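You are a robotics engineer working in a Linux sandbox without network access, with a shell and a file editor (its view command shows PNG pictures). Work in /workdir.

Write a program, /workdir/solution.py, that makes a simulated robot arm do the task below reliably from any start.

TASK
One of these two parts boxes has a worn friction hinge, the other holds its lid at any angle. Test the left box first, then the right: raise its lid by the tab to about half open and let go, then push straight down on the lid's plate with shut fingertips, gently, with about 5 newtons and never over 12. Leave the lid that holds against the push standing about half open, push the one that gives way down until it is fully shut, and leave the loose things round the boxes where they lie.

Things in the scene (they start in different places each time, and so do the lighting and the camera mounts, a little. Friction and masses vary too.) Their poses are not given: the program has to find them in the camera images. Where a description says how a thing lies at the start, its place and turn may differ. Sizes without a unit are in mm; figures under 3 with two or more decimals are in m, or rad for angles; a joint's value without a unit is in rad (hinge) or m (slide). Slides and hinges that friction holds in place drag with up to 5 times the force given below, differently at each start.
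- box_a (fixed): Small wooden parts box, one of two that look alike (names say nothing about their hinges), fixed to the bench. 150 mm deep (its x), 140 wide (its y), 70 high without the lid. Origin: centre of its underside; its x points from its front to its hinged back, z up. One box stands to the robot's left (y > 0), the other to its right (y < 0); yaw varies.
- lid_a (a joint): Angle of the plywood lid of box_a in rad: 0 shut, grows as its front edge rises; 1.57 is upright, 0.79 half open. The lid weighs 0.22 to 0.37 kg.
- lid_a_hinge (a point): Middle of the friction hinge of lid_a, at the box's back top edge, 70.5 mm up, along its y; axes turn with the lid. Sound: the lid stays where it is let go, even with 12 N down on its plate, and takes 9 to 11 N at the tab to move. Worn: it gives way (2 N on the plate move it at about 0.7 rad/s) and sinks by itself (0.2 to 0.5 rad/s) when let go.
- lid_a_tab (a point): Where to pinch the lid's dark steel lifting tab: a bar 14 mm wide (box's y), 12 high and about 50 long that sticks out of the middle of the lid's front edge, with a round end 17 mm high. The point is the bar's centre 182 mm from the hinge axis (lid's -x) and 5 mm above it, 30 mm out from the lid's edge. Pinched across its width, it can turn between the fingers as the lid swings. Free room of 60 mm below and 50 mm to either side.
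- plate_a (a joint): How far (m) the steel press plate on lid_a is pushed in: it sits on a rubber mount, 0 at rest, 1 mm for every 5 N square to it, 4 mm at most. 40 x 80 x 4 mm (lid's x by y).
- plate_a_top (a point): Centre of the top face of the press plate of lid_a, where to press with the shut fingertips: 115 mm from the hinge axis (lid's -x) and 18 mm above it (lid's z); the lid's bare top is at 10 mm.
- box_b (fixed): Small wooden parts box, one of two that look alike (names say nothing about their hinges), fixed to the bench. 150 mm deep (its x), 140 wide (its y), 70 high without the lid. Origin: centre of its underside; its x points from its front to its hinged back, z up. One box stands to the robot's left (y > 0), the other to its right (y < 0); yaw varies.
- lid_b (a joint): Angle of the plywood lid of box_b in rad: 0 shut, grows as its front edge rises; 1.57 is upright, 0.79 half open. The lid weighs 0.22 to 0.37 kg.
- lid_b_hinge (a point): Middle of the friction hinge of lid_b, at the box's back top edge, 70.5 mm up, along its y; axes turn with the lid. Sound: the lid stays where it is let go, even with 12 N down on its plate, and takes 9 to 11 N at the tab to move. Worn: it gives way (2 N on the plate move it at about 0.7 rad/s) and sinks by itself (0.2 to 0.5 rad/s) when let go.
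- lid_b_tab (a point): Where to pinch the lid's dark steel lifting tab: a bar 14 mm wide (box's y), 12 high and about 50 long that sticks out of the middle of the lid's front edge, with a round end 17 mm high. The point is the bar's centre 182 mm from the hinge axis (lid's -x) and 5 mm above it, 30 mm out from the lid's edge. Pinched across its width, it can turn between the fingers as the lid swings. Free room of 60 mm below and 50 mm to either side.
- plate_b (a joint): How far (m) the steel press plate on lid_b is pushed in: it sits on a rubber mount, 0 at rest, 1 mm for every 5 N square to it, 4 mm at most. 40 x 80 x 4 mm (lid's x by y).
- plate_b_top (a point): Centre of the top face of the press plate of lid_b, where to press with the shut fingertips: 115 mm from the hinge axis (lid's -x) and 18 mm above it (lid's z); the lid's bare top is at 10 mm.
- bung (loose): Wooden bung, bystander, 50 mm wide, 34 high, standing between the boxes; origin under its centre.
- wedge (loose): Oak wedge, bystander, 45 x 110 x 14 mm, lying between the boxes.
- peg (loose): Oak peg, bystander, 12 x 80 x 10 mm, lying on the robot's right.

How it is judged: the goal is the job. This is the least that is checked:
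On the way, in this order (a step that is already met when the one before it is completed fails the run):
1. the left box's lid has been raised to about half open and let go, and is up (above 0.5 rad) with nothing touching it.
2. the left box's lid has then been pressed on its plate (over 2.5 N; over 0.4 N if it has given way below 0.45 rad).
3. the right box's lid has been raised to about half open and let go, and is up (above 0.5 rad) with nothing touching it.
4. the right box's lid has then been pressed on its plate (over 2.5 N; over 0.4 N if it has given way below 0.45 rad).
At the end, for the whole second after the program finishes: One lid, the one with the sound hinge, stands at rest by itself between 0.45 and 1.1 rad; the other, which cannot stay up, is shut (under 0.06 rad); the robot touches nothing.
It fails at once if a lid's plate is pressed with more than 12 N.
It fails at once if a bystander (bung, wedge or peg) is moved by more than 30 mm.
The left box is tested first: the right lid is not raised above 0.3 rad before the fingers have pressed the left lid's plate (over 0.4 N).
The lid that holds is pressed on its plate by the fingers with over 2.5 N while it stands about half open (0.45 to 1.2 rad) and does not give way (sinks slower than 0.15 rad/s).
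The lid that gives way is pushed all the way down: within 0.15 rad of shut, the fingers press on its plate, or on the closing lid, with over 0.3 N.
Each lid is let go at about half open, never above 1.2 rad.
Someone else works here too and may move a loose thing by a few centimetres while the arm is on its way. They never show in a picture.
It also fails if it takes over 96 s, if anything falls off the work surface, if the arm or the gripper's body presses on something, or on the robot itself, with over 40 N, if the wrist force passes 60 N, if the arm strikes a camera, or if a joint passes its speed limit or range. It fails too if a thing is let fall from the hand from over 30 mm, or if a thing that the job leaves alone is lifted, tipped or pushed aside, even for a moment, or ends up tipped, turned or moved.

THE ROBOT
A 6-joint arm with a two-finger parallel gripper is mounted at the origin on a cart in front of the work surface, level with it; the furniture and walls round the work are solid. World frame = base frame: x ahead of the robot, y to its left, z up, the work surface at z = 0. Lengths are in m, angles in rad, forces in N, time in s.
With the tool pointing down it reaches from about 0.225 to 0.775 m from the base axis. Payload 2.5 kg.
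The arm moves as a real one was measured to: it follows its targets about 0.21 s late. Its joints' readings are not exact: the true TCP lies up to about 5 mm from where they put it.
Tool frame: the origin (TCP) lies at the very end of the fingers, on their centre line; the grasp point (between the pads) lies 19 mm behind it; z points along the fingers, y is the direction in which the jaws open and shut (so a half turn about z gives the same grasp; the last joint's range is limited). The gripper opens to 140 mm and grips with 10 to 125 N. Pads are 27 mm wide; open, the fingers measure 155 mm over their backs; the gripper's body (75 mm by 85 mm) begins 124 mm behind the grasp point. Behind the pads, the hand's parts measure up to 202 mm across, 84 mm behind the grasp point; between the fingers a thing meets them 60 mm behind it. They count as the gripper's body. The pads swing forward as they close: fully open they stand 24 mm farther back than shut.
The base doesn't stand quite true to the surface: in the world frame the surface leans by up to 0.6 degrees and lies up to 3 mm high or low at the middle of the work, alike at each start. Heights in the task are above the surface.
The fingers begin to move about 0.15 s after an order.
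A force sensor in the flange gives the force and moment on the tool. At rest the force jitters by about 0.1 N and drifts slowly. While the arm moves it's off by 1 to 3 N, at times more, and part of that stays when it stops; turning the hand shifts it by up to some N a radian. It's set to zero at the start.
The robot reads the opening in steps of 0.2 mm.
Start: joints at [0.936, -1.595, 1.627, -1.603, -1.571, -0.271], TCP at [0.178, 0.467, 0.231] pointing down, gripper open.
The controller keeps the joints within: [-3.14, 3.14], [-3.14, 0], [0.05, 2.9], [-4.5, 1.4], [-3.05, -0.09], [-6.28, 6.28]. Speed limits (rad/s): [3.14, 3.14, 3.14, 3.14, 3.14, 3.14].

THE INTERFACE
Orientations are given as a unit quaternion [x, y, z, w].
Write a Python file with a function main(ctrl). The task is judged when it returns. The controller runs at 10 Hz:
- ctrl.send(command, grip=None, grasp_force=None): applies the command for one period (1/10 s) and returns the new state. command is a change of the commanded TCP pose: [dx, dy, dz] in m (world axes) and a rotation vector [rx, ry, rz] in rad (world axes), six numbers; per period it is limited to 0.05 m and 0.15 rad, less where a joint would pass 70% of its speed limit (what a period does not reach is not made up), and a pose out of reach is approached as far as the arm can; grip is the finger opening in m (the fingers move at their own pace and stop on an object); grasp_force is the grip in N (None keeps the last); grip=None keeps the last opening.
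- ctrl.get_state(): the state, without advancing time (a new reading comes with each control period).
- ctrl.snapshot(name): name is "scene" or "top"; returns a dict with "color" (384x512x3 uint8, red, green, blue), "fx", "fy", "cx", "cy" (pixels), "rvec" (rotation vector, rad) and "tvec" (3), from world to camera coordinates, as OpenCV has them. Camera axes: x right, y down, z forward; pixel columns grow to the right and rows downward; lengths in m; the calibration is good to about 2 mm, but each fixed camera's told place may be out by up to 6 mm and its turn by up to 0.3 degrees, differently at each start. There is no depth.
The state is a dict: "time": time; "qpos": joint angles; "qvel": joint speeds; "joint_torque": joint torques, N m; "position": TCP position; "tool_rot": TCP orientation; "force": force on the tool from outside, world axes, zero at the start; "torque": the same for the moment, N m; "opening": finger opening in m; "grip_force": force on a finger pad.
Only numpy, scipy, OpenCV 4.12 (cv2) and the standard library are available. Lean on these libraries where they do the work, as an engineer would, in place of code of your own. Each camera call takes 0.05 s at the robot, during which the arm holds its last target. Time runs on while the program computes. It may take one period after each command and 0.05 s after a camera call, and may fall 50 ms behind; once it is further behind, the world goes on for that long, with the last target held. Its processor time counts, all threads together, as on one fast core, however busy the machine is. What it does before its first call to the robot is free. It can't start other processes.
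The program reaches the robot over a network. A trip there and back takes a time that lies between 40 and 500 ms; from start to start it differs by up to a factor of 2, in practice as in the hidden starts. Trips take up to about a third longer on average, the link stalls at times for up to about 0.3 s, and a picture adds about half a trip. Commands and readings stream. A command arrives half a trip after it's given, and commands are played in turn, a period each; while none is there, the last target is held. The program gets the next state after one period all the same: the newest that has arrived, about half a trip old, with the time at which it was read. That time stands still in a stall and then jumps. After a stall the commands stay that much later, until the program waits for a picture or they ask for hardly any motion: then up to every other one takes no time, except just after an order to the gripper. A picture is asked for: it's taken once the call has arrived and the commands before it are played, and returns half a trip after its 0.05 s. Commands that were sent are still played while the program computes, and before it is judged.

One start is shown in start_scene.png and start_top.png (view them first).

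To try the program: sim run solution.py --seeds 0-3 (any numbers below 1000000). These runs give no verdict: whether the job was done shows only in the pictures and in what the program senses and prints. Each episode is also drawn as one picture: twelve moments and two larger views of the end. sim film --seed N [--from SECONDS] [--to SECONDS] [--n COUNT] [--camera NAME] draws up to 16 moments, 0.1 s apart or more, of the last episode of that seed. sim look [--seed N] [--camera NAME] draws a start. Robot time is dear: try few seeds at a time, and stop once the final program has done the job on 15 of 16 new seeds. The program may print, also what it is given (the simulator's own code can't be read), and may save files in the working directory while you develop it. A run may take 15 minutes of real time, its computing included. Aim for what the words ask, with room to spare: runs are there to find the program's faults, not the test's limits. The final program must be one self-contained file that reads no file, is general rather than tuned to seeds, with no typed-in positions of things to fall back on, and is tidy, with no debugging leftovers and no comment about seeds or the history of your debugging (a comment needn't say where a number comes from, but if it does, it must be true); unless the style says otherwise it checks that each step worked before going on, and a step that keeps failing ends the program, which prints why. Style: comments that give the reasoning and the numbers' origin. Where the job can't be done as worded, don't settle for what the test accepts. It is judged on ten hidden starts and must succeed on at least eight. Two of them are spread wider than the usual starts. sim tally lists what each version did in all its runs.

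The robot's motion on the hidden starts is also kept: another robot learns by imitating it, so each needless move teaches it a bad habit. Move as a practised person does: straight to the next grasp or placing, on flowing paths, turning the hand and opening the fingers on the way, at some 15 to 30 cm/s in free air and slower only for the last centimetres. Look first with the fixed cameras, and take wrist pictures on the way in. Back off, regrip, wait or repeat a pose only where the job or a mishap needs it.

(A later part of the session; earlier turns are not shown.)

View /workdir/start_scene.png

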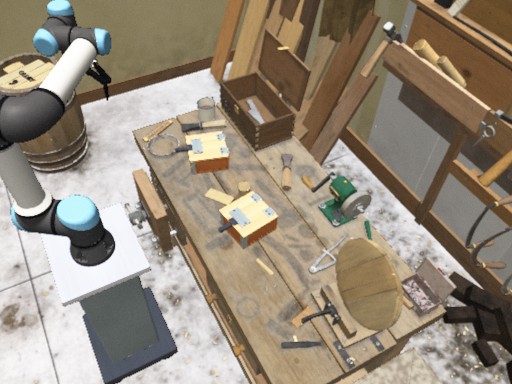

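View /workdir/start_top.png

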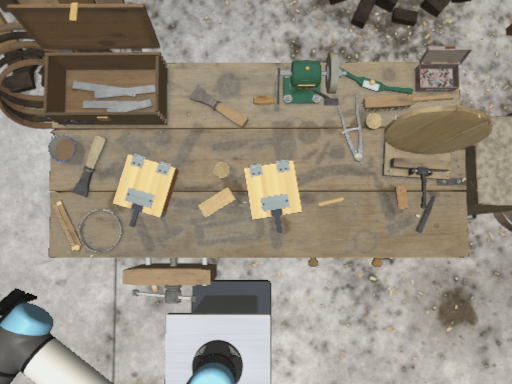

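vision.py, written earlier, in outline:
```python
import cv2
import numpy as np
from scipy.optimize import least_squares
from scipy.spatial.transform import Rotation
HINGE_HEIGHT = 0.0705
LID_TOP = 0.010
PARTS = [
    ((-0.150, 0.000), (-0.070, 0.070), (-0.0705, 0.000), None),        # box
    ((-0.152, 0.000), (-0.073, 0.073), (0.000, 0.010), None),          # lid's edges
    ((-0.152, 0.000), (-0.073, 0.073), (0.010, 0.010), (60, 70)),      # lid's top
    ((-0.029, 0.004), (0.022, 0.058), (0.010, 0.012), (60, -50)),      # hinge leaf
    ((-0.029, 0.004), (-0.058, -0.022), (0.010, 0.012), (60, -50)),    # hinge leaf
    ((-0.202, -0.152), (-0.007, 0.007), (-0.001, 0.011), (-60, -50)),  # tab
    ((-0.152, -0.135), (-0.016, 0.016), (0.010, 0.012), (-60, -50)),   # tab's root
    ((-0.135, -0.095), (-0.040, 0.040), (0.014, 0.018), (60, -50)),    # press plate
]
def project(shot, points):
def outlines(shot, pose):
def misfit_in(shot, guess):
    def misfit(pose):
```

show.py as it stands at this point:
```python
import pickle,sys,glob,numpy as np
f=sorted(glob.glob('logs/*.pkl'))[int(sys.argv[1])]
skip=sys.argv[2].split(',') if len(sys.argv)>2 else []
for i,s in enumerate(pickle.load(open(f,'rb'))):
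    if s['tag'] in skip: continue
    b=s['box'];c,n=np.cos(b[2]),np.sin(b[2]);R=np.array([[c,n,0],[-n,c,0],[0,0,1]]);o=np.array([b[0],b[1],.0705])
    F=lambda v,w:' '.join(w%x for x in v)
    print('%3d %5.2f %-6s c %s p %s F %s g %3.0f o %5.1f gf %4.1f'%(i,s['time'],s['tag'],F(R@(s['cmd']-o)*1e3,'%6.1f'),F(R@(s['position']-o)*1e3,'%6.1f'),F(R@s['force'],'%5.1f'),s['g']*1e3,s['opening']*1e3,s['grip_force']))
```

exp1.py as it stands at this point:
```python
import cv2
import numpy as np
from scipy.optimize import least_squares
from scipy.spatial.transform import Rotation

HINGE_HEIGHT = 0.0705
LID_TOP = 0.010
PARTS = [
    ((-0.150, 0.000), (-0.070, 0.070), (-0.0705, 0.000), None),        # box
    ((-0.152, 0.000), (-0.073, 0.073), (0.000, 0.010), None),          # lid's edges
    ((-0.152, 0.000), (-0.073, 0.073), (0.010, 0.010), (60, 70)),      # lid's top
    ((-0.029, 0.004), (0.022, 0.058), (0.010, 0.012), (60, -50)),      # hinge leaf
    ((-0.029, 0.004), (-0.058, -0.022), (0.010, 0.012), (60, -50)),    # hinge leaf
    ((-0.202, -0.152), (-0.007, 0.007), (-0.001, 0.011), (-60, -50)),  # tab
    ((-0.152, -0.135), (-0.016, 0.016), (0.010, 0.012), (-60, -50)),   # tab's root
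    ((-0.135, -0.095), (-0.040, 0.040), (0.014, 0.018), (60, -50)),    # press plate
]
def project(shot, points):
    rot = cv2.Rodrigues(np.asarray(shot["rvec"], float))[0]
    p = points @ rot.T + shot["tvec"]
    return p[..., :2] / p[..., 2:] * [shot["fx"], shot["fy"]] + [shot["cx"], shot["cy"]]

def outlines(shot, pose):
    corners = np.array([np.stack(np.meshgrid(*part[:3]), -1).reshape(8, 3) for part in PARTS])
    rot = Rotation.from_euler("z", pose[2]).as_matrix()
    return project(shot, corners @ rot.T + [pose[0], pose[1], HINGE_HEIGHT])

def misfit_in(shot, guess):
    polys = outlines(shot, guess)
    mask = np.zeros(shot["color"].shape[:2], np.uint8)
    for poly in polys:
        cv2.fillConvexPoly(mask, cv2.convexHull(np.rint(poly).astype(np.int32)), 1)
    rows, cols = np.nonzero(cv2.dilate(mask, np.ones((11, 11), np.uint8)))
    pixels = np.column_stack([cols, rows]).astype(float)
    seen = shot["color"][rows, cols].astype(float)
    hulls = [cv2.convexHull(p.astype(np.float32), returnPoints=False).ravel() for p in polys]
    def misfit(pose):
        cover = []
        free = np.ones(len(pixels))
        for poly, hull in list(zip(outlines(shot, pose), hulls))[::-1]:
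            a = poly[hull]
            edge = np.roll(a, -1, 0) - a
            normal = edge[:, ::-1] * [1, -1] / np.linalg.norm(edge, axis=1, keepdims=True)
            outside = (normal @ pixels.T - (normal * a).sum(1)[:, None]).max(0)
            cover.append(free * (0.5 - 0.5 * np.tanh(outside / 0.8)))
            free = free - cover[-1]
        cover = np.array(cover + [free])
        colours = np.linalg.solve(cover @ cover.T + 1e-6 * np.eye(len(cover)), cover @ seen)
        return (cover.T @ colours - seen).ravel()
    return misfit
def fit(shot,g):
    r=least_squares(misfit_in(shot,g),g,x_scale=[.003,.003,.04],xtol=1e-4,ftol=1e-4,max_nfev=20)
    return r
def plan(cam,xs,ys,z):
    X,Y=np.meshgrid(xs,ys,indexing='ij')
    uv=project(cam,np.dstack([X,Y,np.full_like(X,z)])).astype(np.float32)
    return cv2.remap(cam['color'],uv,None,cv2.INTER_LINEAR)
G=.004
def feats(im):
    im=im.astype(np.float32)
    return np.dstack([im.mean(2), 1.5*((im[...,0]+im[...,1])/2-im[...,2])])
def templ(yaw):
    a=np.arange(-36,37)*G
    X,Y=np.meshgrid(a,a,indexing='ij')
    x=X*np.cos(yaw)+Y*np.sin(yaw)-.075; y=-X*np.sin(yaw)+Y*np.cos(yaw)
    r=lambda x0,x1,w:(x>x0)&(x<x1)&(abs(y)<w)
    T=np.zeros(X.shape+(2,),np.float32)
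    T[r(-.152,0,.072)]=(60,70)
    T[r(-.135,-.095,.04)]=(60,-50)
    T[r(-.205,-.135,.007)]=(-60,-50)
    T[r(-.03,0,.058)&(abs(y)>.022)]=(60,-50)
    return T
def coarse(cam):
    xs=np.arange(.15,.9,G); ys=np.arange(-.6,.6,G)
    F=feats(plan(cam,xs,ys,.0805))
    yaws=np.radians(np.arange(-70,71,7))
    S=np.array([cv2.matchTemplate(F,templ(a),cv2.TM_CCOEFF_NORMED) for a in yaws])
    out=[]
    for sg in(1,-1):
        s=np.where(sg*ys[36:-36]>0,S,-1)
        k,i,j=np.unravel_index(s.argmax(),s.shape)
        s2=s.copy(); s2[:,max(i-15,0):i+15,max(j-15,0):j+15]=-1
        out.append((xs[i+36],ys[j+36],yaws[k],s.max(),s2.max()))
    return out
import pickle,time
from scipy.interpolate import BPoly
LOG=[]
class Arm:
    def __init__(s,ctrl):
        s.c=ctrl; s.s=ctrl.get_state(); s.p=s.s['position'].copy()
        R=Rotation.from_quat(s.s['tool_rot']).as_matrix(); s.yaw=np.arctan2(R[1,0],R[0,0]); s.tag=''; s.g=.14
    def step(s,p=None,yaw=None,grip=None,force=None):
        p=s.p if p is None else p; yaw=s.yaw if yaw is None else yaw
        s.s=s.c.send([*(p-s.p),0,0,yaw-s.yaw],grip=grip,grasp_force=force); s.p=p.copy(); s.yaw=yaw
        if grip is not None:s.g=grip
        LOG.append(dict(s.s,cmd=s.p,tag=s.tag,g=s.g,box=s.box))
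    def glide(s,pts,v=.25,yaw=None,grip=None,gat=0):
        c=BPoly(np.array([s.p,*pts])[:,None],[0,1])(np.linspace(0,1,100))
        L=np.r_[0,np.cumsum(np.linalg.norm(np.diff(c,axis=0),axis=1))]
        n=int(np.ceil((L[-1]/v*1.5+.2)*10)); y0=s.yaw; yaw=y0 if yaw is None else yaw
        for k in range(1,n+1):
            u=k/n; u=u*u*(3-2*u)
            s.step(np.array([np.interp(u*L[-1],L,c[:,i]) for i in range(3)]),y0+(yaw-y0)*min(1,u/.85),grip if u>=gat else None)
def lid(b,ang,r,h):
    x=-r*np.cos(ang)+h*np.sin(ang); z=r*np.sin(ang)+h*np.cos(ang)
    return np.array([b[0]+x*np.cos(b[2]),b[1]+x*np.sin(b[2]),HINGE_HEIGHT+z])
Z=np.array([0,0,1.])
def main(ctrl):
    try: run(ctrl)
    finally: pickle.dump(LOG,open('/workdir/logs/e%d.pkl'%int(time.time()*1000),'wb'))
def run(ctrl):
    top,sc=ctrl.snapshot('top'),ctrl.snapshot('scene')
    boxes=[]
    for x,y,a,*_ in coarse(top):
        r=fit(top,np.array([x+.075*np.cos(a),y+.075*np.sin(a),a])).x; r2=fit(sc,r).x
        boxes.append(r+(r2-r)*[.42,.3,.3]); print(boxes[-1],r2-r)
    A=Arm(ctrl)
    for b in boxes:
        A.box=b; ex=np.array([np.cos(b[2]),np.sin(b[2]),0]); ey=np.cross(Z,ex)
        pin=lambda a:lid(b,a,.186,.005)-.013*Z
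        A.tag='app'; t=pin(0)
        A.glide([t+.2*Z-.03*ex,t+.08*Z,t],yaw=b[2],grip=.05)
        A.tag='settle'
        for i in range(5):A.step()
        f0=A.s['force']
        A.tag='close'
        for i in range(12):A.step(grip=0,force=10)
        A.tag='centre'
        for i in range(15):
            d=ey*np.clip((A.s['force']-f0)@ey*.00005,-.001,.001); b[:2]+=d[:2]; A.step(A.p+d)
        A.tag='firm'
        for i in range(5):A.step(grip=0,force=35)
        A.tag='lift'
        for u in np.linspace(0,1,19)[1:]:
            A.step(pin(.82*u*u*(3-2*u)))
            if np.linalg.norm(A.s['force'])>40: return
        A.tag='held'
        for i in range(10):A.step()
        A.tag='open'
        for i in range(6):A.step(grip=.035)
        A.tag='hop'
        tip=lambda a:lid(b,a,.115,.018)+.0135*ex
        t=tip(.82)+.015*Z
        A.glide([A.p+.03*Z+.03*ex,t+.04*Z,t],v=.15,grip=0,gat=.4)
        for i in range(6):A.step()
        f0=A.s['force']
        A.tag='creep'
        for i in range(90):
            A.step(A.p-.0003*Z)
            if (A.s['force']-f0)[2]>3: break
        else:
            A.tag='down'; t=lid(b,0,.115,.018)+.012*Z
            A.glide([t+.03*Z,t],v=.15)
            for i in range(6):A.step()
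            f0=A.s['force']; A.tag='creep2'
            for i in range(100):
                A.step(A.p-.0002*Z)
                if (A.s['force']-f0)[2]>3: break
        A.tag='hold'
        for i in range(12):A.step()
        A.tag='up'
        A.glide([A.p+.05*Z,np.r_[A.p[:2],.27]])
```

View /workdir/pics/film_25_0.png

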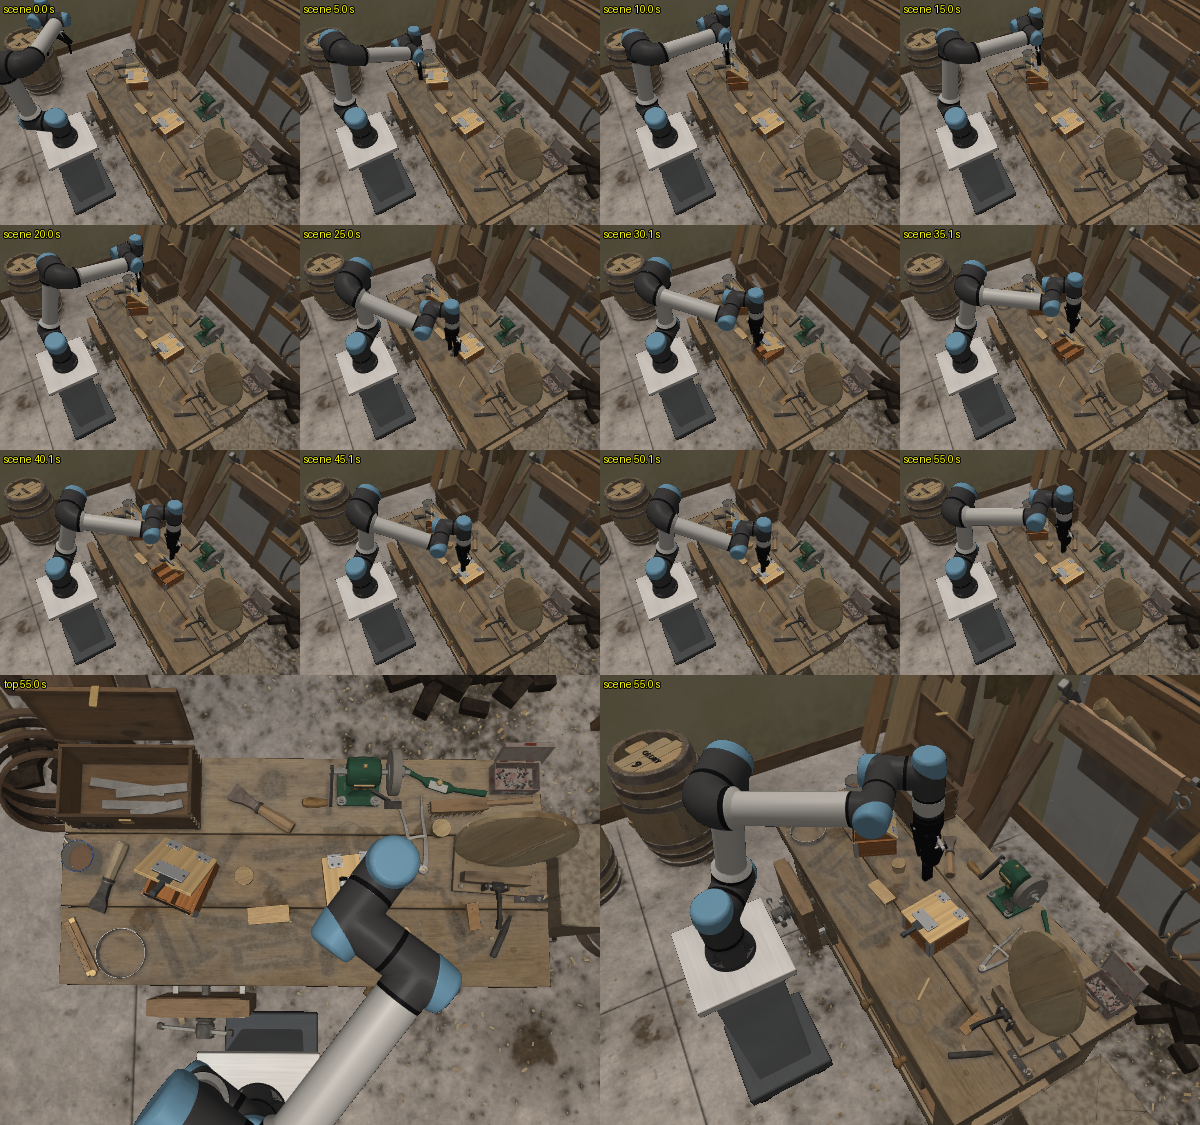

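```bash
cd /workdir; python3 - <<'E'
s=open('exp1.py').read()
i=s.index("def run(ctrl)")
s=s[:i]+'''
def run(ctrl):
    top,sc=ctrl.snapshot('top'),ctrl.snapshot('scene')
    boxes=[];views=[]
    for x,y,a,*_ in coarse(top):
        r=fit(top,np.array([x+.075*np.cos(a),y+.075*np.sin(a),a])).x; r2=fit(sc,r).x
        boxes.append(r+(r2-r)*[.4,.25,.3]); views.append((r,r2))
    A=Arm(ctrl); P=[]
    for b,(r,r2) in zip(boxes,views):
        A.box=b; ex=np.array([np.cos(b[2]),np.sin(b[2]),0]); ey=np.cross(Z,ex)
        pin=lambda a:lid(b,a,.186,.005)-.013*Z
        A.tag='app'; t=pin(0)
        A.glide([np.r_[(t-.05*ex)[:2],.3],t+.12*Z,t],yaw=b[2],grip=.064,v=.3)
        A.tag='settle'
        for i in range(2):A.step()
        A.tag='close'
        for i in range(12):
            A.step(grip=0,force=10)
            if i==1:f0=A.s['force']
            if i>3 and A.s['grip_force']>6: break
        A.step()
        F=(A.s['force']-f0)@ey
        off=(A.s['position']-A.p)@ey+np.sign(F)*max(A.s['opening']-.0138,0)/2+F/24000
        b[:2]+=off*ey[:2]
        print('lat off %.1f  vs top %.1f vs scene %.1f'%(off*1e3,(pin(0)-lid(r,0,.186,.005))@ey*1e3,(pin(0)-lid(r2,0,.186,.005))@ey*1e3),b.round(3))
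        A.tag='centre'
        for i in range(3):A.step(pin(0))
        A.step(force=25,grip=0)
        A.tag='lift'; d=np.zeros(3); T=[]
        for u in np.r_[np.linspace(0,1,17)[1:],1,1,1]:
            ang=.82*u*u*(3-2*u)
            rad=A.s['position']+.013*Z-lid(b,0,0,0); rad-=ey*(rad@ey); rad/=np.linalg.norm(rad)
            F=A.s['force']-f0
            T.append((F@np.cross(ey,rad),F@rad,F@ey))
            if u>.25: d+=(rad*(F@rad)+ey*(F@ey))*2.5e-5
            A.step(pin(ang)+d)
            if np.linalg.norm(F)>45: return
        print(np.array(T)[4:].T.round(0),'d',(d@ex*1e3).round(1),(d@ey*1e3).round(1),(d[2]*1e3).round(1))
        A.tag='open'
        A.step(grip=.034); t0=A.s['time']; A.step()
        A.tag='hop'
        t=lid(b,.82,.115,.018)+.0135*ex+.012*Z
        A.glide([A.p+.03*Z+.03*ex,t+.04*Z,t],v=.25,grip=0,gat=.5)
        for k in range(3):
            P.append(dict(shot=ctrl.snapshot('scene'),t=ctrl.get_state()['time']-t0,pose=r2,first=sc,k=k))
            if k<2:
                for i in range(5):A.step()
        A.tag='up'
        A.glide([A.p+.05*Z,np.r_[A.p[:2],.25]])
    pickle.dump(P,open('/workdir/data/p%d.pkl'%int(time.time()*1000),'wb'))
'''
open('exp2.py','w').write(s)
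E
sim run exp2.py --seeds 1-8
cat > mont2.py <<'E'
import pickle,glob,cv2,numpy as np,vision
rows=[]
for f in sorted(glob.glob('data/p*.pkl')):
    r=[]
    for p in pickle.load(open(f,'rb')):
        c=np.rint(vision.outlines(p['shot'],p['pose']).reshape(-1,2).mean(0)).astype(int)-[40,50]
        im=cv2.resize(p['shot']['color'][c[1]:c[1]+80,c[0]:c[0]+80,::-1],None,fx=4,fy=4,interpolation=2)
        cv2.putText(im,'%.2f'%p['t'],(5,20),0,.7,(255,255,255),2); r.append(im)
    rows.append(np.hstack(r))
cv2.imwrite('o0.png',np.vstack(rows[:4]));cv2.imwrite('o1.png',np.vstack(rows[4:8]))
E
python3 mont2.py
```

View /workdir/o0.png

View /workdir/o1.png

```text
seed 1: ran (20.17 s, 0.13 s of it while the program computed)
  peaks (forces smoothed over 0.04 s; joint_speed as a share of its limit): {'wrist_N': 29.34, 'joint_speed': 0.27}
  printed:
    lat off -11.0  vs top -9.4 vs scene -13.7 [ 0.655  0.136 -0.413]
    [[-4. -6. -7. -6. -7. -7. -7. -7. -7. -7. -7. -7. -6. -5. -5.]
     [-3. -5. -4. -3. -1.  1.  4.  7.  8.  9.  9.  8.  5.  2. -1.]
     [ 2.  2.  2.  1. -0. -2. -3. -5. -6. -7. -7. -8. -6. -4. -3.]] d -0.7 -1.1 0.6
    lat off -8.7  vs top -9.8 vs scene -6.3 [ 0.699 -0.154  0.083]
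    [[-12. -14. -14. -13. -14. -14. -14. -13. -13. -12. -12. -12. -12. -12.
      -12.]
     [ -6.  -7.  -6.  -4.  -2.   1.   4.   5.   6.   5.   3.   1.  -2.  -5.
       -6.]
     [ -4.  -5.  -5.  -5.  -4.  -4.  -3.  -2.  -2.  -3.  -3.  -4.  -4.  -4.
       -4.]] d 0.3 -1.4 0.0
seed 2: ran (20.79 s, 0.13 s of it while the program computed)
  peaks (forces smoothed over 0.04 s; joint_speed as a share of its limit): {'wrist_N': 25.51, 'joint_speed': 0.18}
  printed:
    lat off -10.4  vs top -8.1 vs scene -18.2 [ 0.674  0.103 -0.239]
    [[-11. -13. -14. -14. -14. -14. -14. -14. -14. -14. -14. -14. -13. -13.
      -12.]
     [ -5.  -7.  -8.  -6.  -5.  -3.   1.   3.   7.   9.   9.   7.   4.   2.
       -2.]
     [  3.   3.   3.   2.   2.  -0.  -2.  -3.  -5.  -7.  -7.  -8.  -7.  -8.
       -7.]] d 0.0 -1.0 0.4
    lat off -7.0  vs top -6.9 vs scene -9.6 [ 0.553 -0.299 -0.677]
    [[-5. -7. -8. -7. -7. -8. -7. -7. -8. -7. -7. -6. -6. -5. -5.]
     [-4. -5. -4. -3. -0.  1.  4.  5.  4.  3.  2. -1. -3. -5. -6.]
     [ 0.  0.  0.  1. -1. -1. -3. -3. -3. -4. -3. -4. -4. -3. -2.]] d 0.2 -0.8 -0.1
seed 3: ran (20.5 s, 0.12 s of it while the program computed)
  peaks (forces smoothed over 0.04 s; joint_speed as a share of its limit): {'wrist_N': 15.07, 'joint_speed': 0.25}
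  printed:
    lat off -0.5  vs top 0.5 vs scene -3.3 [ 0.593  0.098 -0.446]
    [[-4. -7. -8. -8. -8. -7. -8. -7. -7. -8. -7. -7. -7. -6. -6.]
     [-1. -4. -4. -3. -2.  0.  1.  4.  5.  6.  5.  3.  1. -1. -4.]
     [ 1.  2.  2.  1.  1. -1. -2. -4. -5. -6. -7. -7. -7. -6. -4.]] d -0.1 -1.0 0.2
    lat off 1.0  vs top 2.2 vs scene -2.4 [ 0.685 -0.122 -0.068]
    [[-11. -12. -14. -14. -13. -13. -13. -13. -13. -13. -13. -13. -13. -12.
      -12.]
     [ -5.  -7.  -6.  -6.  -3.  -1.   2.   5.   7.   7.   5.   5.   5.  -3.
       -6.]
     [ -1.  -1.  -2.  -2.  -3.  -3.  -3.  -4.  -3.  -4.  -4.  -4.  -4.  -4.
       -5.]] d 0.1 -1.2 0.2
seed 4: ran (20.86 s, 0.14 s of it while the program computed)
  peaks (forces smoothed over 0.04 s; joint_speed as a share of its limit): {'wrist_N': 28.4, 'joint_speed': 0.32}
  printed:
    lat off -4.9  vs top -5.7 vs scene -3.1 [ 0.668  0.083 -0.525]
    [[-11. -12. -13. -13. -13. -12. -12. -13. -12. -13. -12. -12. -12. -12.
      -11.]
     [ -5.  -6.  -5.  -4.  -2.   1.   3.   5.   8.  10.  10.   9.   7.   4.
        2.]
     [  4.   4.   4.   3.   1.  -0.  -2.  -4.  -6.  -7.  -7.  -8.  -6.  -5.
       -4.]] d -0.7 -0.9 0.8
    lat off -6.2  vs top -7.1 vs scene -3.5 [ 0.66  -0.148  0.201]
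    [[-4. -6. -6. -8. -7. -8. -7. -8. -7. -7. -7. -7. -6. -6. -5.]
     [-2. -3. -3. -1. -1.  2.  4.  6.  7.  8.  6.  4.  2. -0. -2.]
     [-2. -3. -3. -3. -4. -3. -2. -2. -2. -2. -3. -3. -4. -5. -5.]] d -0.6 -1.1 0.4
seed 5: ran (20.35 s, 0.12 s of it while the program computed)
  peaks (forces smoothed over 0.04 s; joint_speed as a share of its limit): {'wrist_N': 19.88, 'joint_speed': 0.23}
  printed:
    lat off -3.5  vs top -3.4 vs scene -3.9 [ 0.619  0.057 -0.059]
    [[-6. -7. -7. -7. -6. -7. -8. -8. -7. -7. -6. -6. -5. -4. -5.]
     [-4. -4. -4. -2.  1.  3.  5.  6.  6.  5.  2. -1. -4. -5. -6.]
     [ 0. -0. -0. -0. -2. -2. -3. -3. -4. -4. -4. -4. -4. -4. -3.]] d -0.0 -1.0 -0.0
    lat off -2.8  vs top -3.0 vs scene -2.6 [ 0.694 -0.173 -0.07 ]
    [[-13. -14. -14. -14. -14. -13. -13. -13. -13. -12. -12. -12. -12. -12.
      -12.]
     [ -7.  -7.  -7.  -4.  -2.   1.   4.   5.   5.   4.   2.   0.  -1.  -2.
       -4.]
     [ -4.  -3.  -4.  -4.  -4.  -3.  -3.  -2.  -3.  -2.  -2.  -3.  -3.  -3.
       -3.]] d 0.3 -1.1 0.1
seed 6: ran (20.71 s, 0.15 s of it while the program computed)
  peaks (forces smoothed over 0.04 s; joint_speed as a share of its limit): {'wrist_N': 20.21, 'joint_speed': 0.2}
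  printed:
    lat off -6.1  vs top -2.9 vs scene -16.7 [0.643 0.186 0.264]
    [[-10. -13. -14. -14. -13. -13. -13. -13. -13. -12. -12. -12. -12. -12.
      -12.]
     [ -5.  -8.  -7.  -7.  -3.   0.   3.   8.   9.   9.   6.   3.  -1.  -5.
       -8.]
     [ -1.  -1.  -2.  -2.  -2.  -3.  -3.  -3.  -4.  -4.  -5.  -5.  -5.  -5.
       -6.]] d 0.2 -1.3 0.1
    lat off -2.4  vs top -0.1 vs scene -10.5 [ 0.628 -0.138  0.257]
    [[-4. -7. -6. -6. -6. -7. -7. -8. -8. -7. -8. -7. -6. -6. -6.]
     [-1. -3. -3. -3. -1. -2. -2.  0.  2.  3.  3.  0. -3. -5. -7.]
     [-2. -3. -3. -3. -3. -4. -4. -3. -3. -2. -3. -4. -5. -7. -8.]] d 0.5 -1.4 -0.2
seed 7: ran (20.81 s, 0.12 s of it while the program computed)
  peaks (forces smoothed over 0.04 s; joint_speed as a share of its limit): {'wrist_N': 20.81, 'joint_speed': 0.2}
  printed:
    lat off -4.9  vs top -3.1 vs scene -10.5 [0.608 0.227 0.159]
    [[-5. -7. -7. -8. -7. -7. -7. -7. -7. -7. -6. -6. -5. -5. -4.]
     [-4. -5. -4. -2. -0.  4.  5.  8.  8.  8.  5.  1. -2. -5. -6.]
     [ 1.  0. -0. -1. -2. -3. -3. -4. -5. -5. -5. -6. -5. -5. -4.]] d -0.2 -1.2 0.2
    lat off -2.0  vs top -1.1 vs scene -4.6 [ 0.629 -0.258 -0.167]
    [[-12. -15. -14. -14. -13. -14. -14. -14. -13. -14. -14. -14. -13. -13.
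      -12.]
     [ -5.  -7.  -7.  -5.  -3.   1.   3.   5.   7.   7.   5.   3.  -1.  -3.
       -5.]
     [ -3.  -3.  -4.  -4.  -3.  -3.  -3.  -3.  -3.  -3.  -4.  -5.  -4.  -5.
       -5.]] d 0.2 -1.4 0.1
seed 8: ran (20.72 s, 0.12 s of it while the program computed)
  peaks (forces smoothed over 0.04 s; joint_speed as a share of its limit): {'wrist_N': 15.43, 'joint_speed': 0.21}
  printed:
    lat off -0.2  vs top -1.0 vs scene 1.2 [0.622 0.178 0.209]
    [[-12. -14. -14. -14. -14. -14. -14. -13. -14. -13. -13. -12. -12. -12.
      -12.]
     [ -6.  -7.  -7.  -4.  -2.   1.   4.   6.   7.   5.   3.  -1.  -4.  -6.
       -8.]
     [ -1.  -1.  -1.  -2.  -2.  -2.  -3.  -4.  -5.  -5.  -5.  -4.  -5.  -5.
       -4.]] d 0.4 -1.2 -0.1
    lat off -0.0  vs top 0.2 vs scene 0.0 [ 0.678 -0.168 -0.249]
    [[ -4.  -7.  -7.  -7.  -7.  -7.  -7.  -7.  -7.  -7.  -7.  -6.  -5.  -5.
       -5.]
     [ -2.  -4.  -3.  -2.  -1.   1.   2.   2.   1.  -1.  -4.  -6.  -7. -10.
      -10.]
     [  0.  -0.   0.  -1.  -1.  -1.  -2.  -3.  -3.  -4.  -3.  -4.  -4.  -4.
       -5.]] d 0.8 -0.9 -0.6
seed 1 drawn, picture: /workdir/pics/film_33_1.png
seed 2 drawn, picture: /workdir/pics/film_33_2.png
seed 3 drawn, picture: /workdir/pics/film_33_3.png
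seed 4 drawn, picture: /workdir/pics/film_33_4.png
seed 5 drawn, picture: /workdir/pics/film_33_5.png
seed 6 drawn, picture: /workdir/pics/film_33_6.png
seed 7 drawn, picture: /workdir/pics/film_33_7.png
seed 8 drawn, picture: /workdir/pics/film_33_8.png
8 run
```

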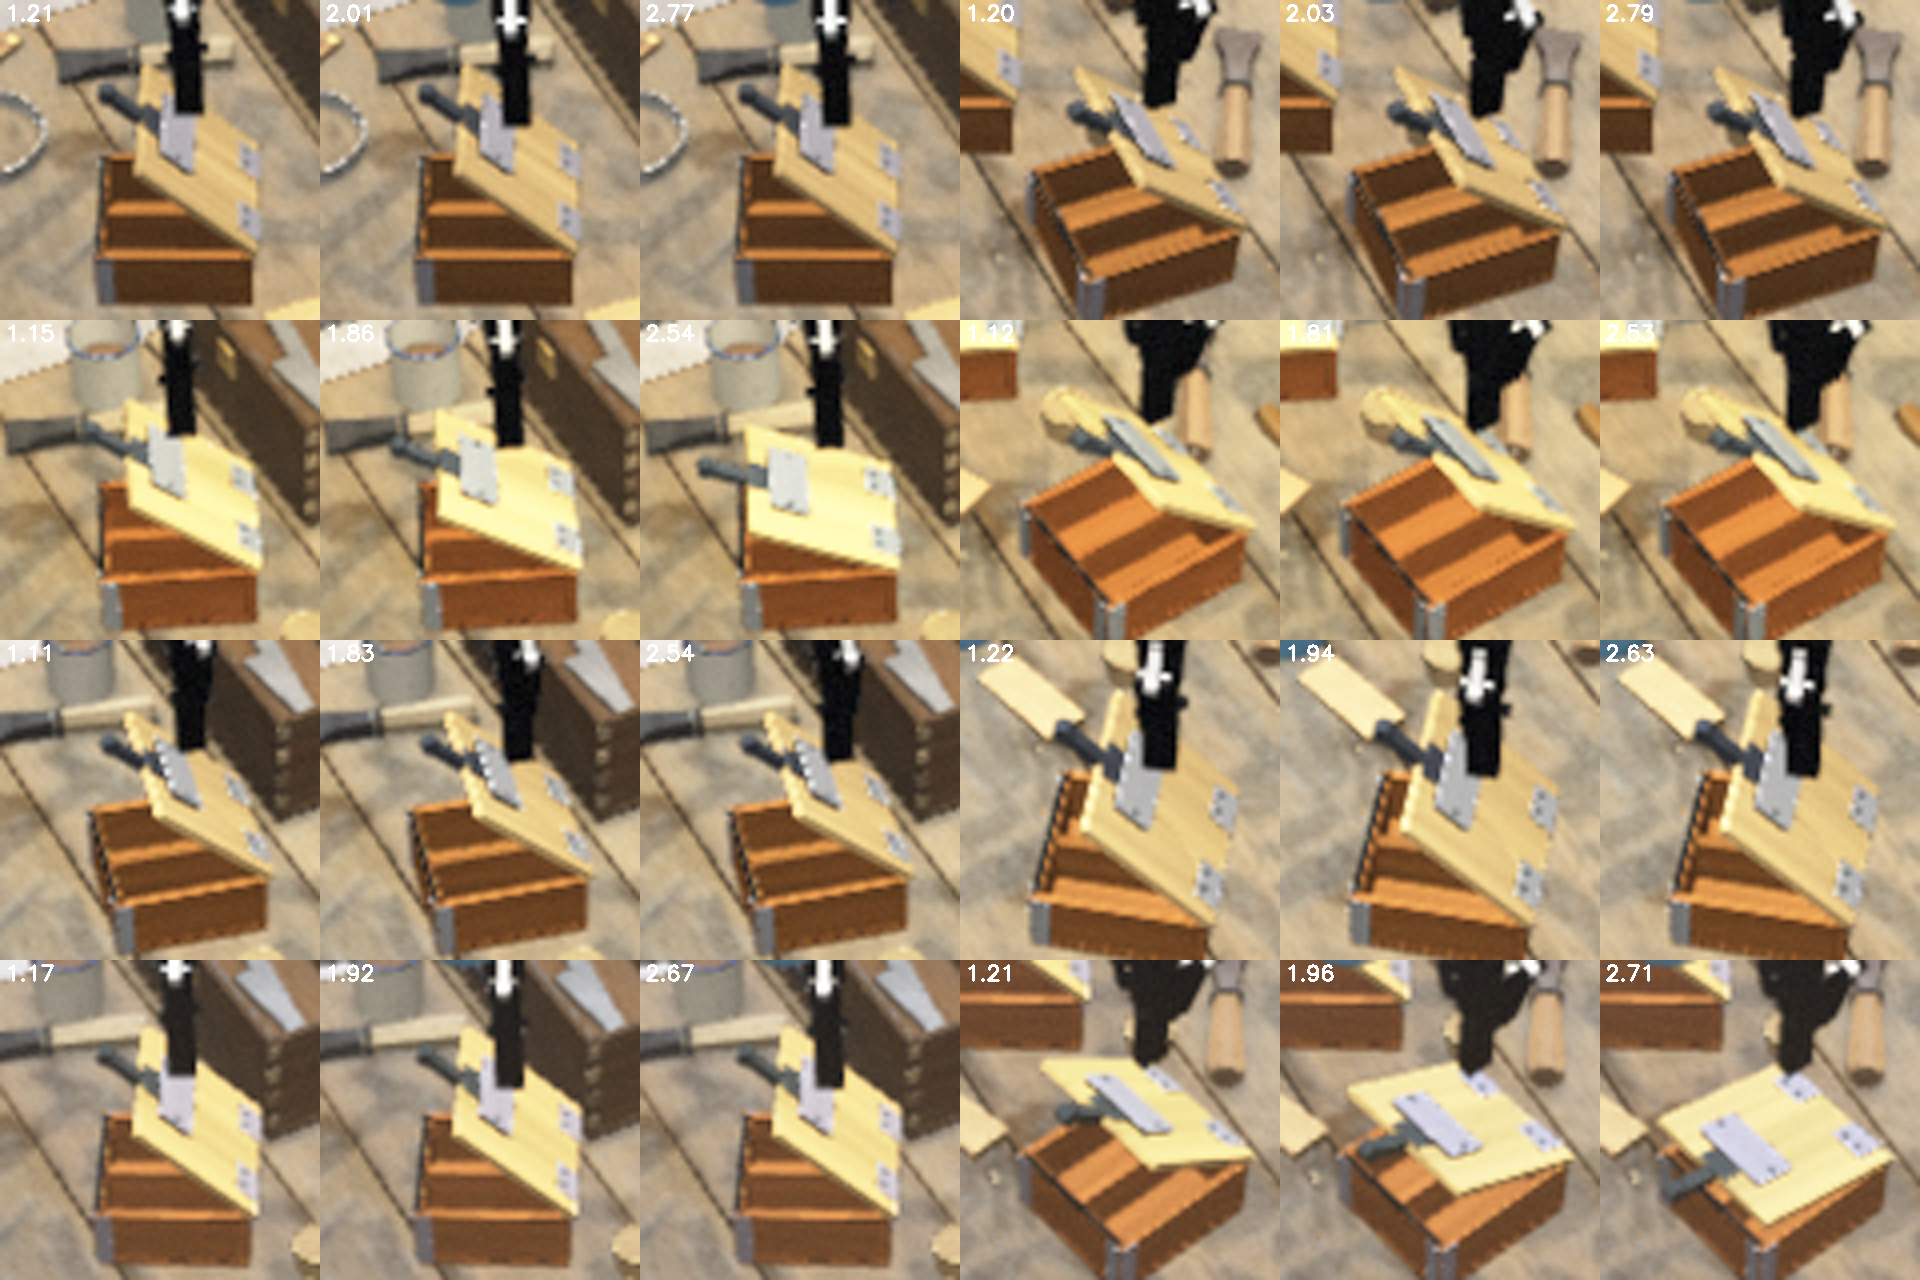

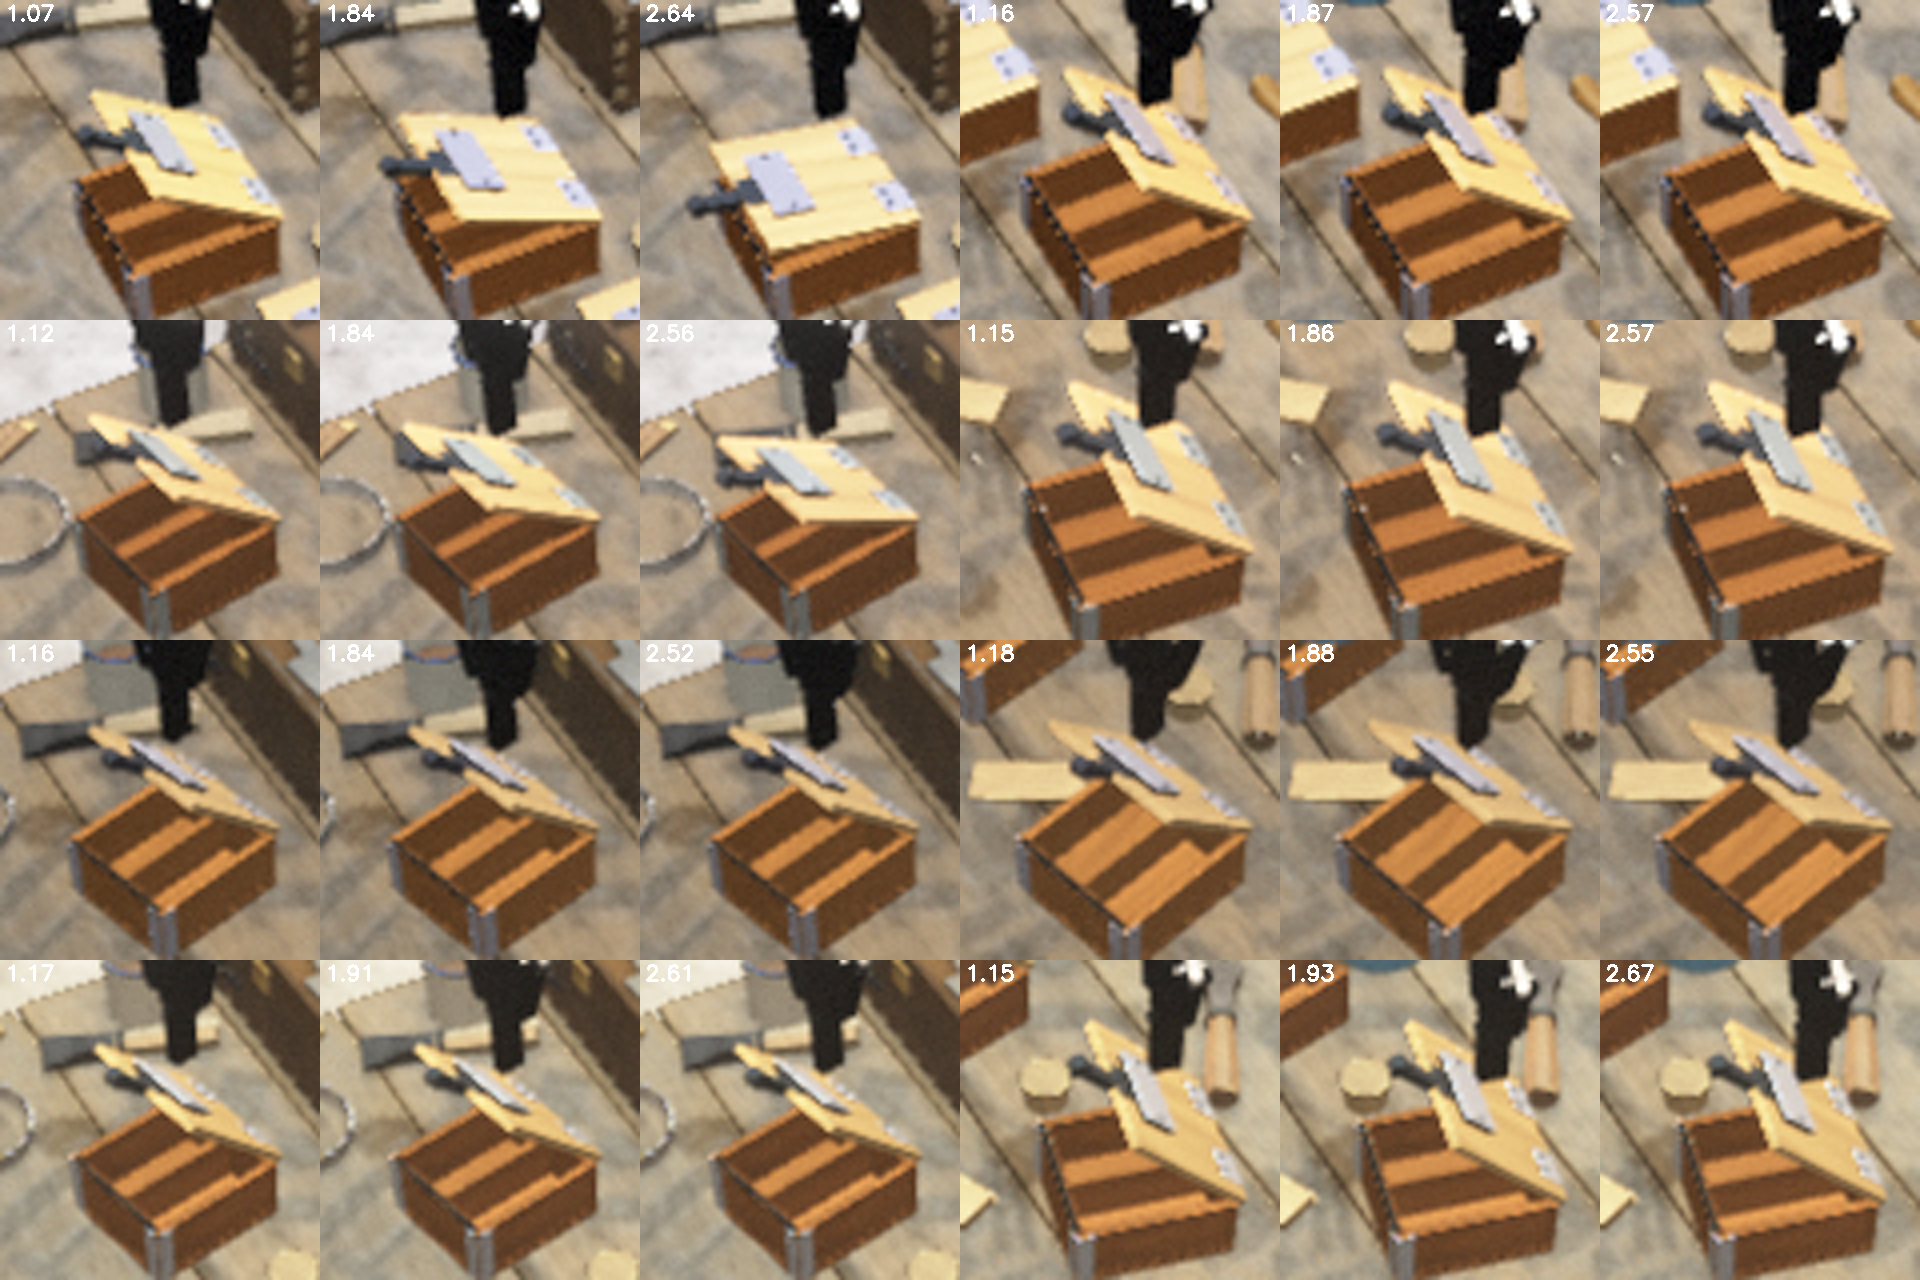

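```bash
cd /workdir; cat > ang.py <<'E'
from vision import *
import pickle,glob,time
def lid_points(pose,angle,pts):
    return Rotation.from_euler("ZY",[pose[2],angle]).apply(pts)+[pose[0],pose[1],HINGE_HEIGHT]
def strip(xs,ys,zs): return np.stack(np.meshgrid(xs,ys,zs),-1).reshape(-1,3)
def lid_angle(shot,pose):
    im=shot['color'].astype(np.float32)
    xs=np.linspace(-.148,-.04,28)
    on=strip(xs,[-.073],[.005]); under=strip(xs,[-.073],[-.005])
    tab=strip(np.linspace(-.198,-.16,12),[0],[.005])
    A=np.arange(-.05,1.1,.005)
    def g(pts):
        uv=np.array([project(shot,lid_points(pose,a,pts)) for a in A],np.float32)
        return cv2.remap(im[...,1],uv,None,cv2.INTER_LINEAR)
    e=(g(on)-g(under)).mean(1)
    t=g(tab).mean(1); w=g(strip(xs,[-.066],[.010])).mean(1)
    s=e+.5*(w-t)
    k=s.argmax()
    return A[k],s[k],s[abs(A-A[k])>.12].max(),A[e.argmax()]
if __name__=='__main__':
  for f in sorted(glob.glob('data/p*.pkl')):
    P=pickle.load(open(f,'rb'))
    for i in (0,3):
        t=time.time()
        print(' | '.join('%.3f %3.0f %3.0f %.2f'%lid_angle(s,P[i]['pose']) for s in [P[i]['first']]+[p['shot'] for p in P[i:i+3]]),round((time.time()-t)/4,3))
E
python3 ang.py
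```

```text
0.050 154  84 0.07 | 0.835 116  51 0.86 | 0.830 116  40 0.86 | 0.830 116  40 0.86 0.023
0.075 176 103 0.06 | 0.820 102  75 0.86 | 0.820 101  76 0.86 | 0.820 102  75 0.86 0.021
0.020 193  89 0.03 | 0.710 190  70 0.71 | 0.600 192  59 0.61 | 0.450 201  83 0.46 0.021
0.025 184 110 0.02 | 0.800 193  58 0.80 | 0.800 194  58 0.80 | 0.800 193  58 0.80 0.022
0.050 197  76 0.05 | 0.805 143  44 0.84 | 0.810 143  43 0.84 | 0.805 142  43 0.84 0.023
0.060 190  78 0.06 | 0.830 126  57 0.03 | 0.830 126  57 0.03 | 0.830 126  58 0.02 0.023
0.060 173  73 0.07 | 0.835 150  82 0.85 | 0.840 151  54 0.85 | 0.840 150  54 0.85 0.023
0.055 176 108 0.05 | 0.700 160  77 0.71 | 0.515 150  77 0.53 | 0.295 157  89 0.28 0.023
0.055 195  89 0.06 | 0.690 173  49 0.71 | 0.510 203  49 0.52 | 0.285 170  59 0.29 0.022
0.055 199  95 0.06 | 0.820 166  62 0.85 | 0.820 167  62 0.85 | 0.820 166  62 0.85 0.022
0.045 178  74 0.04 | 0.755 148  50 0.79 | 0.690 161  51 0.71 | 0.600 177  56 0.61 0.023
0.040 176  79 0.04 | 0.820 157  51 0.84 | 0.820 158  51 0.84 | 0.820 158  50 0.84 0.023
0.060 160  69 0.06 | 0.815 119  85 0.85 | 0.815 119  84 0.85 | 0.815 120  84 0.85 0.024
0.055 151  88 0.05 | 0.830 125  74 0.87 | 0.830 124  74 0.86 | 0.830 126  75 0.86 0.024
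0.060 175  80 0.06 | 0.815 110  72 0.86 | 0.820 111  73 0.86 | 0.815 109  73 0.86 0.025
0.065 178  84 0.06 | 0.850 111  74 0.88 | 0.850 110  74 0.88 | 0.850 110  74 0.88 0.024
```

```bash
cd /workdir; cat > ang2.py <<'E'
from vision import *
import pickle,glob,time
def strip(xs,ys,zs): return np.stack(np.meshgrid(xs,ys,zs),-1).reshape(-1,3)
def lid_angle(shot,pose):
    im=shot['color'].astype(np.float32)
    xs=np.linspace(-.148,-.05,26)
    A=np.arange(-.1,1.2,.005)
    R=Rotation.from_euler("ZY",[[pose[2],a] for a in A]).as_matrix()
    def g(pts):
        uv=project(shot,pts@R.transpose(0,2,1)+[pose[0],pose[1],HINGE_HEIGHT]).astype(np.float32)
        return cv2.remap(im[...,1],uv,None,cv2.INTER_LINEAR).mean(1)
    e=g(strip(xs,[-.073],[.008]))-g(strip(xs,[-.073],[-.002]))
    tx=np.linspace(-.198,-.165,10)
    t=g(strip(tx,[0],[.005])); w=g(strip(xs,[-.066],[.010]))
    s=e+.5*w-t
    k=s.argmax()
    return A[k],s[k],s[abs(A-A[k])>.12].max()
if __name__=='__main__':
  for f in sorted(glob.glob('data/p*.pkl')):
    P=pickle.load(open(f,'rb'))
    for i in (0,3):
        t=time.time()
        print(' | '.join('%.3f %3.0f %3.0f'%lid_angle(s,P[i]['pose']) for s in [P[i]['first']]+[p['shot'] for p in P[i:i+3]]),round((time.time()-t)/4,3))
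E
python3 ang2.py; python3 show.py -1 app | sed -n 1,50p
```

```text
-0.015 126  33 | 0.800  93  89 | 0.815  93  60 | 0.800  94  63 0.003
0.035 129  60 | 0.805  91  26 | 0.805  89  23 | 0.805  91  23 0.002
-0.025 161  40 | 0.675 164  92 | 0.560 164  81 | 0.415 174  90 0.002
-0.035 138  60 | 0.770 163  86 | 0.770 164  75 | 0.770 164  76 0.002
-0.005 170   5 | 0.790 130  74 | 0.785 132  36 | 0.785 131  35 0.002
0.025 148   7 | 0.820 103  89 | 0.820 102  85 | 0.820 102  85 0.002
0.030 131  31 | 0.810 123  79 | 0.810 123  72 | 0.810 123  72 0.002
0.025 127  64 | 0.670 139  43 | 0.495 118  45 | 0.265 108  48 0.002
0.025 164  20 | 0.670 164  75 | 0.480 193  18 | 0.250 145   6 0.002
0.025 163  36 | 0.795 162  47 | 0.795 162  28 | 0.795 162  30 0.002
0.005 140  32 | 0.735 139  22 | 0.655 146  14 | 0.560 159  16 0.002
0.005 133  11 | 0.790 129  56 | 0.785 131  31 | 0.785 132  28 0.002
0.020 123  44 | 0.800 120  46 | 0.800 120  38 | 0.800 122  39 0.002
0.020 111  48 | 0.815 117  37 | 0.815 115  27 | 0.815 117  28 0.002
0.030 124  31 | 0.805 107  35 | 0.805 107  26 | 0.805 106  26 0.002
0.030 127  28 | 0.835  92  62 | 0.830  90  15 | 0.835  91  15 0.002
 30  3.62 settle c -186.0    0.2   -8.0 p -186.9    0.6   17.3 F  -1.8   7.1   0.4 g  64 o  64.0 gf  0.0
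 31  3.73 settle c -186.0    0.2   -8.0 p -186.4    0.3    6.3 F  -1.7   6.9   0.7 g  64 o  64.0 gf  0.0
 32  3.83 close  c -186.0    0.2   -8.0 p -186.2    0.3   -0.8 F  -1.2   6.9  -0.2 g   0 o  64.0 gf  0.0
 33  3.95 close  c -186.0    0.2   -8.0 p -186.1    0.2   -5.4 F  -1.3   7.2   0.1 g   0 o  64.0 gf  0.0
 34  4.03 close  c -186.0    0.2   -8.0 p -186.1    0.2   -6.8 F  -1.8   7.2   0.4 g   0 o  64.0 gf  0.0
 35  4.14 close  c -186.0    0.2   -8.0 p -186.0    0.2   -7.6 F  -1.9   7.1   0.3 g   0 o  41.6 gf  0.0
 36  4.24 close  c -186.0    0.2   -8.0 p -186.0    0.2   -7.8 F  -2.0   6.9   0.3 g   0 o  16.7 gf  0.0
 37  4.34 close  c -186.0    0.2   -8.0 p -186.0    0.0   -7.8 F  -3.4   6.3   3.9 g   0 o  13.6 gf 14.4
 38  4.44 close  c -186.0    0.2   -8.0 p -186.0    0.0   -7.8 F  -3.9   6.2   4.5 g   0 o  13.6 gf 14.4
 39  4.54 centre c -186.0    0.0   -8.0 p -186.0    0.0   -7.8 F  -3.9   6.4   4.6 g   0 o  13.6 gf 14.5
 40  4.64 centre c -186.0    0.0   -8.0 p -186.0    0.0   -7.8 F  -3.8   6.3   4.8 g   0 o  13.6 gf 14.5
 41  4.72 centre c -186.0    0.0   -8.0 p -186.0    0.0   -7.8 F  -3.8   6.3   4.8 g   0 o  13.6 gf 14.5
 42  4.84 centre c -186.0    0.0   -8.0 p -186.0    0.0   -7.8 F  -3.8   7.4   4.8 g   0 o  13.6 gf 14.5
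 43  4.95 lift   c -185.9   -0.0   -6.3 p -186.0   -0.0   -7.8 F  -4.8   7.4   6.3 g   0 o  12.7 gf 29.7
 44  5.04 lift   c -185.7   -0.0   -1.5 p -186.0   -0.0   -7.8 F  -4.8   7.5   6.7 g   0 o  12.7 gf 29.7
 45  5.13 lift   c -185.1   -0.0    6.0 p -186.0    0.0   -7.7 F  -1.0   7.2  -2.3 g   0 o  12.7 gf 28.9
 46  5.25 lift   c -183.8   -0.0   15.7 p -186.1    0.1   -6.3 F   4.3   6.7 -11.8 g   0 o  12.7 gf 27.9
 47  5.34 lift   c -181.5   -0.0   27.1 p -185.9    0.1   -2.9 F   5.3   6.6 -14.0 g   0 o  12.7 gf 27.8
 48  5.45 lift   c -178.2   -0.0   39.5 p -185.4    0.1    3.7 F   4.1   6.3 -14.4 g   0 o  12.7 gf 27.7
 49  5.54 lift   c -173.6   -0.1   52.6 p -184.5    0.0   11.3 F   1.1   5.7 -14.7 g   0 o  12.7 gf 27.6
 50  5.64 lift   c -168.0   -0.1   65.7 p -182.9   -0.1   21.3 F  -1.9   5.2 -13.9 g   0 o  12.7 gf 27.5
 51  5.73 lift   c -161.4   -0.1   78.3 p -180.5   -0.1   31.6 F  -5.6   5.0 -13.4 g   0 o  12.7 gf 27.4
 52  5.84 lift   c -154.2   -0.2   90.1 p -176.6   -0.2   44.9 F  -8.9   4.3 -11.8 g   0 o  12.7 gf 27.4
 53  5.94 lift   c -146.8   -0.3  100.6 p -171.8   -0.4   57.5 F -11.7   3.5  -9.8 g   0 o  12.7 gf 27.4
 54  6.04 lift   c -139.6   -0.4  109.5 p -165.9   -0.5   70.0 F -13.5   2.7  -9.4 g   0 o  12.7 gf 27.4
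 55  6.14 lift   c -133.2   -0.5  116.8 p -159.1   -0.6   82.1 F -12.6   2.4  -8.7 g   0 o  12.7 gf 27.4
 56  6.22 lift   c -127.9   -0.6  122.2 p -153.1   -0.7   91.4 F -11.2   2.5  -8.6 g   0 o  12.7 gf 27.3
 57  6.34 lift   c -124.4   -0.7  125.5 p -144.7   -0.8  102.7 F  -8.0   3.1 -10.0 g   0 o  12.7 gf 27.2
 58  6.45 lift   c -123.1   -0.8  126.6 p -137.6   -1.0  111.3 F  -6.3   2.6 -11.6 g   0 o  12.7 gf 27.1
 59  6.53 lift   c -123.0   -0.9  126.5 p -133.3   -1.0  116.0 F  -5.4   2.3 -13.2 g   0 o  12.7 gf 27.0
 60  6.65 lift   c -122.9   -1.1  126.4 p -128.1   -1.1  121.4 F  -4.6   2.8 -13.7 g   0 o  12.7 gf 26.9
 61  6.73 lift   c -122.8   -1.2  126.3 p -126.2   -1.2  123.3 F  -4.8   3.2 -13.7 g   0 o  12.7 gf 27.0
 62  6.83 open   c -122.8   -1.2  126.3 p -125.1   -1.2  124.3 F  -5.1   3.9 -13.2 g  34 o  12.7 gf 27.0
 63  6.94 open   c -122.8   -1.2  126.3 p -124.5   -1.3  124.8 F  -6.4   4.3 -11.9 g  34 o  12.7 gf 27.2
 64  7.03 hop    c -119.7   -1.2  129.2 p -124.3   -1.3  124.9 F  -7.2   4.6 -11.2 g  34 o  12.7 gf 27.2
 65  7.13 hop    c -110.9   -1.1  135.9 p -122.9   -1.2  126.1 F  -1.9   7.3   0.0 g  34 o  32.4 gf  0.0
 66  7.23 hop    c  -96.6   -1.0  142.6 p -122.4   -1.1  126.7 F  -2.4   6.8  -0.8 g  34 o  34.1 gf  0.0
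 67  7.32 hop    c  -78.7   -0.6  144.1 p -120.4   -1.1  128.4 F  -2.2   6.8  -1.3 g   0 o  34.1 gf  0.0
 68  7.43 hop    c  -62.6   -0.3  136.6 p -113.1   -1.1  133.6 F  -3.2   7.2  -0.7 g   0 o  34.1 gf  0.0
 69  7.52 hop    c  -54.1   -0.1  123.5 p -104.0   -1.1  138.0 F  -2.4   7.0   0.5 g   0 o  34.1 gf  0.0
 70  7.62 hop    c  -52.0   -0.0  112.6 p  -88.5   -0.9  141.0 F  -2.2   7.1   0.4 g   0 o  15.9 gf  0.0
 71  7.74 hop    c  -51.8   -0.0  108.4 p  -71.8   -0.6  136.8 F  -1.3   7.1   1.5 g   0 o   0.0 gf  0.0
 72  8.11 hop    c  -51.8   -0.0  108.4 p  -52.8   -0.0  110.9 F  -2.1   7.3   0.4 g   0 o   0.0 gf  0.0
 73  8.21 hop    c  -51.8   -0.0  108.4 p  -52.2   -0.0  109.3 F  -2.3   6.6   0.4 g   0 o   0.0 gf  0.0
 74  8.31 hop    c  -51.8   -0.0  108.4 p  -52.0   -0.0  108.7 F  -1.9   6.9   0.2 g   0 o   0.0 gf  0.0
 75  8.40 hop    c  -51.8   -0.0  108.4 p  -51.9    0.0  108.5 F  -1.7   6.9   0.2 g   0 o   0.0 gf  0.0
 76  8.50 hop    c  -51.8   -0.0  108.4 p  -51.8    0.0  108.4 F  -2.0   7.1   0.3 g   0 o   0.0 gf  0.0
 77  8.82 hop    c  -51.8   -0.0  108.4 p  -51.8   -0.0  108.4 F  -2.1   7.0   0.6 g   0 o   0.0 gf  0.0
 78  8.93 hop    c  -51.8   -0.0  108.4 p  -51.8    0.0  108.4 F  -2.1   6.7   0.4 g   0 o   0.0 gf  0.0
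 79  9.03 hop    c  -51.8   -0.0  108.4 p  -51.8   -0.0  108.4 F  -1.8   7.0   0.2 g   0 o   0.0 gf  0.0
```

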